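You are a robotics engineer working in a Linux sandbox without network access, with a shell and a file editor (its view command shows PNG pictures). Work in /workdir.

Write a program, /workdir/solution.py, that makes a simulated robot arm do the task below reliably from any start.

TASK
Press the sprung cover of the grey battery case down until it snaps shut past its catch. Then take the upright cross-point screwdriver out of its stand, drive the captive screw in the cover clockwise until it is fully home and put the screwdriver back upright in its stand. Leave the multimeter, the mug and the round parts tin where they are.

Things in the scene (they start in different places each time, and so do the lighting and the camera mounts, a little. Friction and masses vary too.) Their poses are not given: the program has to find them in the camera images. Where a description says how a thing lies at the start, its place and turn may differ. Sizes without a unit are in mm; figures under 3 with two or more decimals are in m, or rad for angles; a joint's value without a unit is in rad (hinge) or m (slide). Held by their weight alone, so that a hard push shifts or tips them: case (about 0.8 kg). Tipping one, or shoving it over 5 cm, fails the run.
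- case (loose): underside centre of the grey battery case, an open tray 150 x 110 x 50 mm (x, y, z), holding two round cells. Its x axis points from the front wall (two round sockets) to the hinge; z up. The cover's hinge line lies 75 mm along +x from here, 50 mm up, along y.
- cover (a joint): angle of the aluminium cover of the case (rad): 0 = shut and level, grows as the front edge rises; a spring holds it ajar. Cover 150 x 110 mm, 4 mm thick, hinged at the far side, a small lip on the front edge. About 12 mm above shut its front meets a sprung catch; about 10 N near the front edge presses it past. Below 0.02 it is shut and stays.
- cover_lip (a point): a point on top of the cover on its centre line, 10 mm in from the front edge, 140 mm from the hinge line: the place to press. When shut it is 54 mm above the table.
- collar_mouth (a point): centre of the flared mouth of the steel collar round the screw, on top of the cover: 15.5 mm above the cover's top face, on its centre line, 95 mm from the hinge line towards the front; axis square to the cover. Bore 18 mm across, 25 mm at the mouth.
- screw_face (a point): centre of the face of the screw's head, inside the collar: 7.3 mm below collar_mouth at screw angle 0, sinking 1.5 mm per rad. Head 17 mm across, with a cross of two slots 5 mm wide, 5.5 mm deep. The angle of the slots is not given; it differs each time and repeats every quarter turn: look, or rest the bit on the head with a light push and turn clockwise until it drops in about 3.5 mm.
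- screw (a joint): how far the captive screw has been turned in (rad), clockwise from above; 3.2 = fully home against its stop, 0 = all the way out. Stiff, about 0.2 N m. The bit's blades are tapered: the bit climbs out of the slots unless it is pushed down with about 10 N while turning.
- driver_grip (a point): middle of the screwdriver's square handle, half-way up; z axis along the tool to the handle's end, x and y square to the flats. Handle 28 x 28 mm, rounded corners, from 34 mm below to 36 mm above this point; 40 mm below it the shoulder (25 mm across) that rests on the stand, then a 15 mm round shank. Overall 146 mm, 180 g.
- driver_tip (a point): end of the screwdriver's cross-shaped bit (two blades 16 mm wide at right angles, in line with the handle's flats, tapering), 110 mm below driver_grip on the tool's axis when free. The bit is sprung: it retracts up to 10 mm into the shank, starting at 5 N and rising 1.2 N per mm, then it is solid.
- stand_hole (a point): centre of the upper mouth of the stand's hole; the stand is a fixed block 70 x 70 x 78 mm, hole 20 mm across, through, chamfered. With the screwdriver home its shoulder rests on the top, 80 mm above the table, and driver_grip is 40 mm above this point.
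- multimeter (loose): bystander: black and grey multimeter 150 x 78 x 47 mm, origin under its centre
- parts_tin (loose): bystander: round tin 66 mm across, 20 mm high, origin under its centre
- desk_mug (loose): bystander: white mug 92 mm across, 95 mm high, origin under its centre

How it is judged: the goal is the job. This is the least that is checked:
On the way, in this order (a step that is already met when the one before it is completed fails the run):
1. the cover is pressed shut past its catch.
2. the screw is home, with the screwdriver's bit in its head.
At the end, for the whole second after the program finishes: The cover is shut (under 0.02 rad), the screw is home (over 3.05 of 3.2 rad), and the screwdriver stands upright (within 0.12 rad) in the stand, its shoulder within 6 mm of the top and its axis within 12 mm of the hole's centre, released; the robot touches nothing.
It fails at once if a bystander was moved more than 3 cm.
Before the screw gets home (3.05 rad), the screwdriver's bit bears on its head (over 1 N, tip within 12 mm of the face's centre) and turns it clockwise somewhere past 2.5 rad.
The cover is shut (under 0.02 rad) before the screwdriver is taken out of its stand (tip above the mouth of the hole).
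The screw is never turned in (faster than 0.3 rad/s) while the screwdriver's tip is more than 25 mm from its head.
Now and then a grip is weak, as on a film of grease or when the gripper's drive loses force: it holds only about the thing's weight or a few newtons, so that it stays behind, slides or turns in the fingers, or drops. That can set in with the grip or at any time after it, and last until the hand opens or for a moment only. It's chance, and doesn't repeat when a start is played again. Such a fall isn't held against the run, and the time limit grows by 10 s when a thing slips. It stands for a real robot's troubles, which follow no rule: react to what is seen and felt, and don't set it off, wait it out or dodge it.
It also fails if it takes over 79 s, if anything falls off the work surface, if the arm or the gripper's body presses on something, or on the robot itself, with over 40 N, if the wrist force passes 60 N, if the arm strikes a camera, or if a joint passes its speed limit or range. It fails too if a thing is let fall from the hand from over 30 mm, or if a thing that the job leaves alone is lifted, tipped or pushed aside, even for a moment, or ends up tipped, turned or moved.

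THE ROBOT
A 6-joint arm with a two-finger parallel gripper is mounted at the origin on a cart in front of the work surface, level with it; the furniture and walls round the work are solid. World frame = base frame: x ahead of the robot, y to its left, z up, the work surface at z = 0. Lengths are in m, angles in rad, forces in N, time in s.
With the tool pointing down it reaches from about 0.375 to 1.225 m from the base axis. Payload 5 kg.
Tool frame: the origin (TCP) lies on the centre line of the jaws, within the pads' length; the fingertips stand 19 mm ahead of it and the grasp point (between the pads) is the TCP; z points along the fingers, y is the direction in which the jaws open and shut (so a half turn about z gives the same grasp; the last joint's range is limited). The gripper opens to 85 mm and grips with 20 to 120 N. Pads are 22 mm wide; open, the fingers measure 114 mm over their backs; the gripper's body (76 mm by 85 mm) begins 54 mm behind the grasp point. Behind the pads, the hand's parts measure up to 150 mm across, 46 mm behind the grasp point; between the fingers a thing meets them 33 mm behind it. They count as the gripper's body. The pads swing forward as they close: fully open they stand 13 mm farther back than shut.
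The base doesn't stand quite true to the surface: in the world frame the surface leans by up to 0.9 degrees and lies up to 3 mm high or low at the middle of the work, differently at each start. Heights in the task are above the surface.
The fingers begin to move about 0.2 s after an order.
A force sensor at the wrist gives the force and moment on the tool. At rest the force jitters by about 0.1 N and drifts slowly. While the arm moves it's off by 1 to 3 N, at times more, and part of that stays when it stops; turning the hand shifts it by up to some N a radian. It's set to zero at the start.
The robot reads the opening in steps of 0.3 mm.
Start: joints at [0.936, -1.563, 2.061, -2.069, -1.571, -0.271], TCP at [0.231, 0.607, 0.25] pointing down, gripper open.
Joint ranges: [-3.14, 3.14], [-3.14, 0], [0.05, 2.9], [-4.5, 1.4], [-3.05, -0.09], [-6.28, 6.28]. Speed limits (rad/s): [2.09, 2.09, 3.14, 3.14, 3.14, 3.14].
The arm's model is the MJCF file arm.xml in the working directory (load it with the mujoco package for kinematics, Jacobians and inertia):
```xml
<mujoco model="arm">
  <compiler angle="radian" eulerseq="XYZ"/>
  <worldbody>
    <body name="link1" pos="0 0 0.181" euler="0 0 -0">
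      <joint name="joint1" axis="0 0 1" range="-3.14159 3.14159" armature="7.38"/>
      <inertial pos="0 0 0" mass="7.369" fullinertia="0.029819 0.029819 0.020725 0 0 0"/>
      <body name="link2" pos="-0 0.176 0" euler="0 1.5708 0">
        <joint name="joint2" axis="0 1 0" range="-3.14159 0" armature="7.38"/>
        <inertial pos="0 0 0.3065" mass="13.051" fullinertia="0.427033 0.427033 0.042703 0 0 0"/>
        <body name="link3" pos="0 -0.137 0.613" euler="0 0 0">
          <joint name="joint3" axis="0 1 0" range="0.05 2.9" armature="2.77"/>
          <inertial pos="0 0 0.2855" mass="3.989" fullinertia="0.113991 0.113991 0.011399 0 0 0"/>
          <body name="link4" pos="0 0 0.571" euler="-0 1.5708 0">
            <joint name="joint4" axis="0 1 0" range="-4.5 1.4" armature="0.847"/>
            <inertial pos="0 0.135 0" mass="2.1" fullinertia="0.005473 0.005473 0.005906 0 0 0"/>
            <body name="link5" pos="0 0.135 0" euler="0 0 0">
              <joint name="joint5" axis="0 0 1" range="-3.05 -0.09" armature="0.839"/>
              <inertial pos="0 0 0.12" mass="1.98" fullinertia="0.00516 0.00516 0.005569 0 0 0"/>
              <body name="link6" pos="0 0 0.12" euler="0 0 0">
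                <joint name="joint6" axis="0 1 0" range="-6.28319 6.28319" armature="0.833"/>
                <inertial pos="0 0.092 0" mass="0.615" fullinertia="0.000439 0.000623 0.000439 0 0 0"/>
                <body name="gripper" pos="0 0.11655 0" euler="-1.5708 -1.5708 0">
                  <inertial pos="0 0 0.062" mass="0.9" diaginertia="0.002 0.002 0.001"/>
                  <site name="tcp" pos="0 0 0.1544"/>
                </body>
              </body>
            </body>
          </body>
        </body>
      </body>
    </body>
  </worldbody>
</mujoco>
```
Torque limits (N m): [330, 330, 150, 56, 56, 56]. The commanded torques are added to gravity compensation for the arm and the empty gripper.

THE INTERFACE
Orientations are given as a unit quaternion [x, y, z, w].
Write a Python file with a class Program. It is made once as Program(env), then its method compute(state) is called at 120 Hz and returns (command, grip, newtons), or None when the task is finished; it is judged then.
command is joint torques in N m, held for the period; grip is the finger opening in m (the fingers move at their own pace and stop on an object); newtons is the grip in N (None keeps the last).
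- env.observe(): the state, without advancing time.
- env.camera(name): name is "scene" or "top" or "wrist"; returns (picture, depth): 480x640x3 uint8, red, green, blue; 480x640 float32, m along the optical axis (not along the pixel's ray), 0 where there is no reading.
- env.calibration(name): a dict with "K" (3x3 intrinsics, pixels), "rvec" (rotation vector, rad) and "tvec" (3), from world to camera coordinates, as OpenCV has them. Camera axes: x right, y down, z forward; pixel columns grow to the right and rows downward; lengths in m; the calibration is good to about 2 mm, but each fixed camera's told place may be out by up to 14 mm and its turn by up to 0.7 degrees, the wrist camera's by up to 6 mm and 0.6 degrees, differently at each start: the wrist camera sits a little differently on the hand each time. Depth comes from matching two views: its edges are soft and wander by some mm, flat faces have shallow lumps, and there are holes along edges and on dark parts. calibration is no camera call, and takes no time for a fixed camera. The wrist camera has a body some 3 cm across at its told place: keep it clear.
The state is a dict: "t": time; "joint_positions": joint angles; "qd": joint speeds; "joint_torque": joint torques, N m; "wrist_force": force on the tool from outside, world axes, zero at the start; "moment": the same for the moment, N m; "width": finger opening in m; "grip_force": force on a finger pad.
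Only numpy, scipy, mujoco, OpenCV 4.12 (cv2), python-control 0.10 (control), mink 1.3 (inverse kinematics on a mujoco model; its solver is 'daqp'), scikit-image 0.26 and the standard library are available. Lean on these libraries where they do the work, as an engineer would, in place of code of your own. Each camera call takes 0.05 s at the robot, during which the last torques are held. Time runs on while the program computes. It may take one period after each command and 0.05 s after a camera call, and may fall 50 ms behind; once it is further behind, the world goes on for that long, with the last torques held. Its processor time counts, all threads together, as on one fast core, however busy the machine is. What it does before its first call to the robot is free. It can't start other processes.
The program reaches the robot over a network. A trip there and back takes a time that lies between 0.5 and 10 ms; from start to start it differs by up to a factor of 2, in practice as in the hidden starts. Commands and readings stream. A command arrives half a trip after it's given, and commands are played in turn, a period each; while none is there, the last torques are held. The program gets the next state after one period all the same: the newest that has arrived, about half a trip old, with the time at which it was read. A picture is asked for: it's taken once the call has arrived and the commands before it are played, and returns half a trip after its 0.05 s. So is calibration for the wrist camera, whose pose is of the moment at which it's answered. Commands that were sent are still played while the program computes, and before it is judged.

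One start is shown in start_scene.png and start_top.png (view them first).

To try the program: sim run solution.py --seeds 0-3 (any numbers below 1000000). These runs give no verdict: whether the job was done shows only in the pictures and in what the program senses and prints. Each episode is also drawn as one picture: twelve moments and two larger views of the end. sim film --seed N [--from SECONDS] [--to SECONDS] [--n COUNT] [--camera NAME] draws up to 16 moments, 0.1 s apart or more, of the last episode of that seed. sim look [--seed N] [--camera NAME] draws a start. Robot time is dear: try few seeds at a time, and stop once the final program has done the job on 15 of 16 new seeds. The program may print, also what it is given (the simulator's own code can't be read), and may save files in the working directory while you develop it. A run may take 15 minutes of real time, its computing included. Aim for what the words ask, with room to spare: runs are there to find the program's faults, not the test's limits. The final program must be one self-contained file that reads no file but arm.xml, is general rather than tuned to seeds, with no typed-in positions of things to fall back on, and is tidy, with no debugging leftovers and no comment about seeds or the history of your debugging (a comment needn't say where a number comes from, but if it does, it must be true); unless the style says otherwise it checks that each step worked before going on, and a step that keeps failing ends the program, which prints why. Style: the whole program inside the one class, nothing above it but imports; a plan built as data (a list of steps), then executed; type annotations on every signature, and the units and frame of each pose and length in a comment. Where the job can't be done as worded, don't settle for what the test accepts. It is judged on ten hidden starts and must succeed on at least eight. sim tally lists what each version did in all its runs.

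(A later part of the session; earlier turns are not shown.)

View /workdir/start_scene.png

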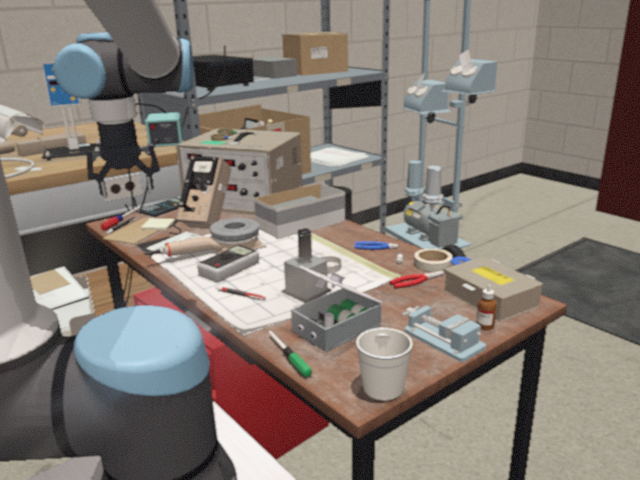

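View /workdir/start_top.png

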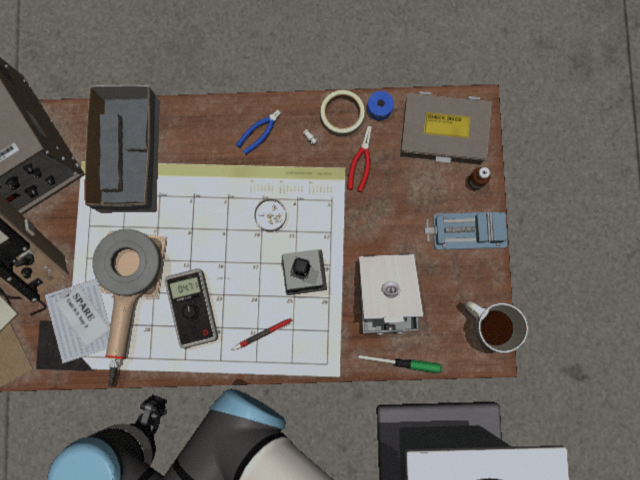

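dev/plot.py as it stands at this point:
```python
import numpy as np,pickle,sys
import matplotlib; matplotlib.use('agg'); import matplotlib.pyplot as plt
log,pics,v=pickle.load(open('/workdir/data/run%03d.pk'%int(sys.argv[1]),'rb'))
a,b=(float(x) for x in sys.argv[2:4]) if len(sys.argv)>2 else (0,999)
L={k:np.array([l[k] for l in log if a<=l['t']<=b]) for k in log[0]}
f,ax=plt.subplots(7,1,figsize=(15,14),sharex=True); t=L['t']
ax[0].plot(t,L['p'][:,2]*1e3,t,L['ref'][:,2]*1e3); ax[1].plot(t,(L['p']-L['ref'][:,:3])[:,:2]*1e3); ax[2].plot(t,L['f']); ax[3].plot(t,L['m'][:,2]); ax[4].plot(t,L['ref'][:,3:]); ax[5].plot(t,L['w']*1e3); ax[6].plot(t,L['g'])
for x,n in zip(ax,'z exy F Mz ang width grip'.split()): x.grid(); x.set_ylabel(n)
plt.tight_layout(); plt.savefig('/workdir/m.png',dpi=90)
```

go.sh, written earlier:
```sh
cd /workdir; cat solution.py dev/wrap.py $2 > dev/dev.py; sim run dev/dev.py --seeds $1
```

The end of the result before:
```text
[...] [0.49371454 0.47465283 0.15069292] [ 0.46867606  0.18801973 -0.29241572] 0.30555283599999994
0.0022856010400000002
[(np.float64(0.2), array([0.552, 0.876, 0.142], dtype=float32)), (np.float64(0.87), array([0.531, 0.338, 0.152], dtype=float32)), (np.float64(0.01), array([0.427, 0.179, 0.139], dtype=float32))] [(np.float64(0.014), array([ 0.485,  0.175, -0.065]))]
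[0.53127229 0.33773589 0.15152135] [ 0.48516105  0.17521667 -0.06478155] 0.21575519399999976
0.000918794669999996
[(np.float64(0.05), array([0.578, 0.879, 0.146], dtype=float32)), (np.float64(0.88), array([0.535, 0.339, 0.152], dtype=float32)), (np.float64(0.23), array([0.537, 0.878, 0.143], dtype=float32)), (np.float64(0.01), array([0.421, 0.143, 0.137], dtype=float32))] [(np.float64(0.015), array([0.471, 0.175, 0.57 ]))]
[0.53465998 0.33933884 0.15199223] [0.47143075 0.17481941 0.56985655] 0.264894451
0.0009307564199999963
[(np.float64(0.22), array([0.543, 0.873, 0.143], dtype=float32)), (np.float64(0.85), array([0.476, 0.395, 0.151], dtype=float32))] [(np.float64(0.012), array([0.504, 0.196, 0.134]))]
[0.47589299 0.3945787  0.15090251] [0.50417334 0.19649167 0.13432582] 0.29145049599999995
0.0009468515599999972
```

```bash
cd /workdir; sh dev/go.sh 0; python dev/plot.py 0
```

View /workdir/m.png

```text
seed 0: ran (36.22 s, 0.15 s of it while the program computed)
  peaks (forces smoothed over 0.04 s; joint_speed as a share of its limit): {'wrist_N': 19.02, 'joint_speed': 0.76}
  printed:
    /workdir/data/run000.pk
    [(np.float64(0.15), array([0.55 , 0.873, 0.143], dtype=float32)), (np.float64(0.91), array([0.532, 0.338, 0.153], dtype=float32)), (np.float64(0.0), array([0.427, 0.178, 0.139], dtype=float32))] [(np.float64(0.014), array([ 0.485,  0.174, -0.118]))]
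    survey 0.125
    stand (0.06925937533378601, 0.06918657571077347)
    stand (0.06945978850126266, 0.07016901671886444)
    cal [ 0.0007 -0.0082  1.    ] [ 0.0031 -0.0086 -0.0001] [ 0.0008 -0.0022  0.    ]
    calibrate 4.5167
    hinge [0.5413 0.1694 0.0497] 0.10634712773747193
    cover [0.5413 0.1694] -0.06670488457378104 0.611122425255468
    touch -0.0022722058461268693 [-2.9915 -0.1581  8.2454]
    rim 1148 [0.4474 0.1765 0.0129] [0.4475 0.1761]
    collar [0.4474 0.1765] [0.4465 0.1757] 0.005126778890487653 0.054649912995218444
    shut 11.1
    [0.9319620253164557, 0.9319620253164557]
    driver [-0.0007  0.0008  0.039 ] [-0.0154  0.0039  0.9999] -0.23240285199624874
    take 15.3917
    drive 30.3
    stow 7.878423911883425e-05
    [0.9276773296244785, 0.9290681502086231]
    driver [ 0.0009 -0.0023  0.039 ] [ 0.0079 -0.0064  0.9999]
    stow 34.7833
seed 0 drawn, picture: /workdir/pics/film_9_0.png
1 run
```

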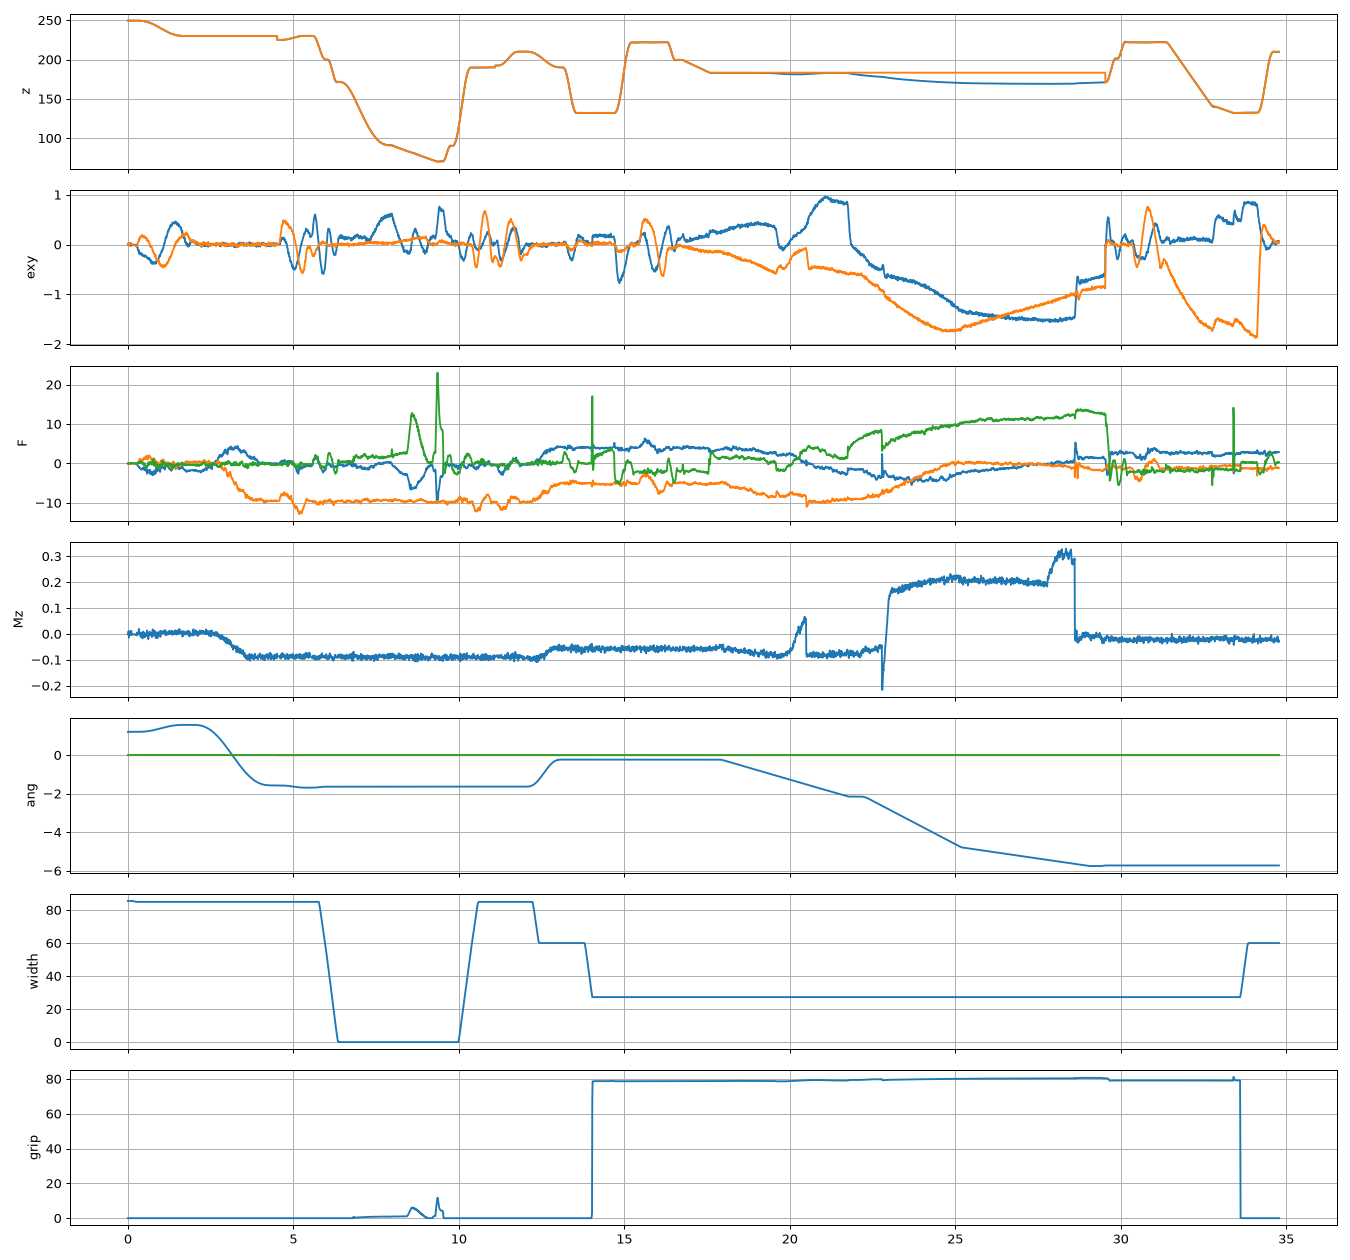

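View /workdir/pics/film_9_0.png

```bash
cd /workdir; cat > dev/pics.py <<'E'
import numpy as np,pickle,sys,cv2
log,pics,v=pickle.load(open('/workdir/data/run%03d.pk'%int(sys.argv[1]),'rb'))
print([(i,p['name'],round(p['t'],1)) for i,p in enumerate(pics)])
T=[]
for i in map(int,sys.argv[2:]):
    p=pics[i]; z=p['z']; lo,hi=(.08,.35) if p['name']=='wrist' else (1.2,1.5)
    h=cv2.applyColorMap(np.clip((z-lo)/(hi-lo)*255,0,255).astype(np.uint8),cv2.COLORMAP_TURBO); h[z==0]=0
    im=(255*(p['im'][...,::-1]/255)**.6).astype(np.uint8)
    T.append(np.vstack([im[60:440,130:530],h[60:440,130:530]]))
while len(T)%4: T.append(T[0]*0)
cv2.imwrite('/workdir/m2.png',np.vstack([np.hstack(T[i:i+4]) for i in range(0,len(T),4)]))
E
python dev/pics.py 0 4 5 6 7 8 9 10 11
```

View /workdir/m2.png

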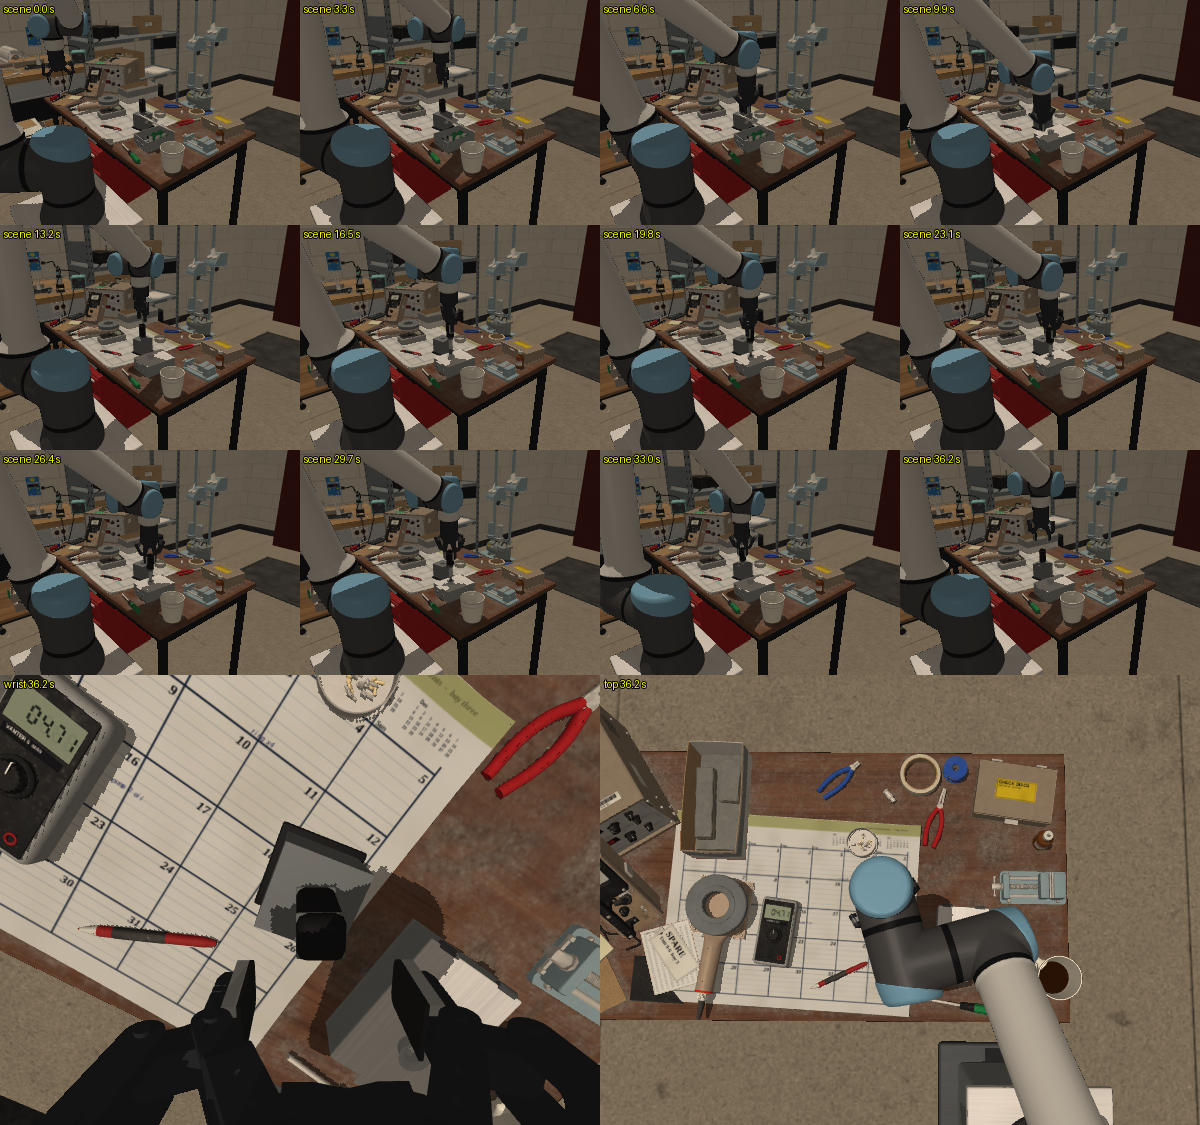

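```text
[(0, 'top', 0.1), (1, 'wrist', 1.9), (2, 'wrist', 4.5), (3, 'wrist', 5.5), (4, 'wrist', 11.1), (5, 'wrist', 12.0), (6, 'wrist', 14.6), (7, 'wrist', 15.4), (8, 'wrist', 16.7), (9, 'wrist', 30.3), (10, 'wrist', 31.3), (11, 'wrist', 34.8)]
```

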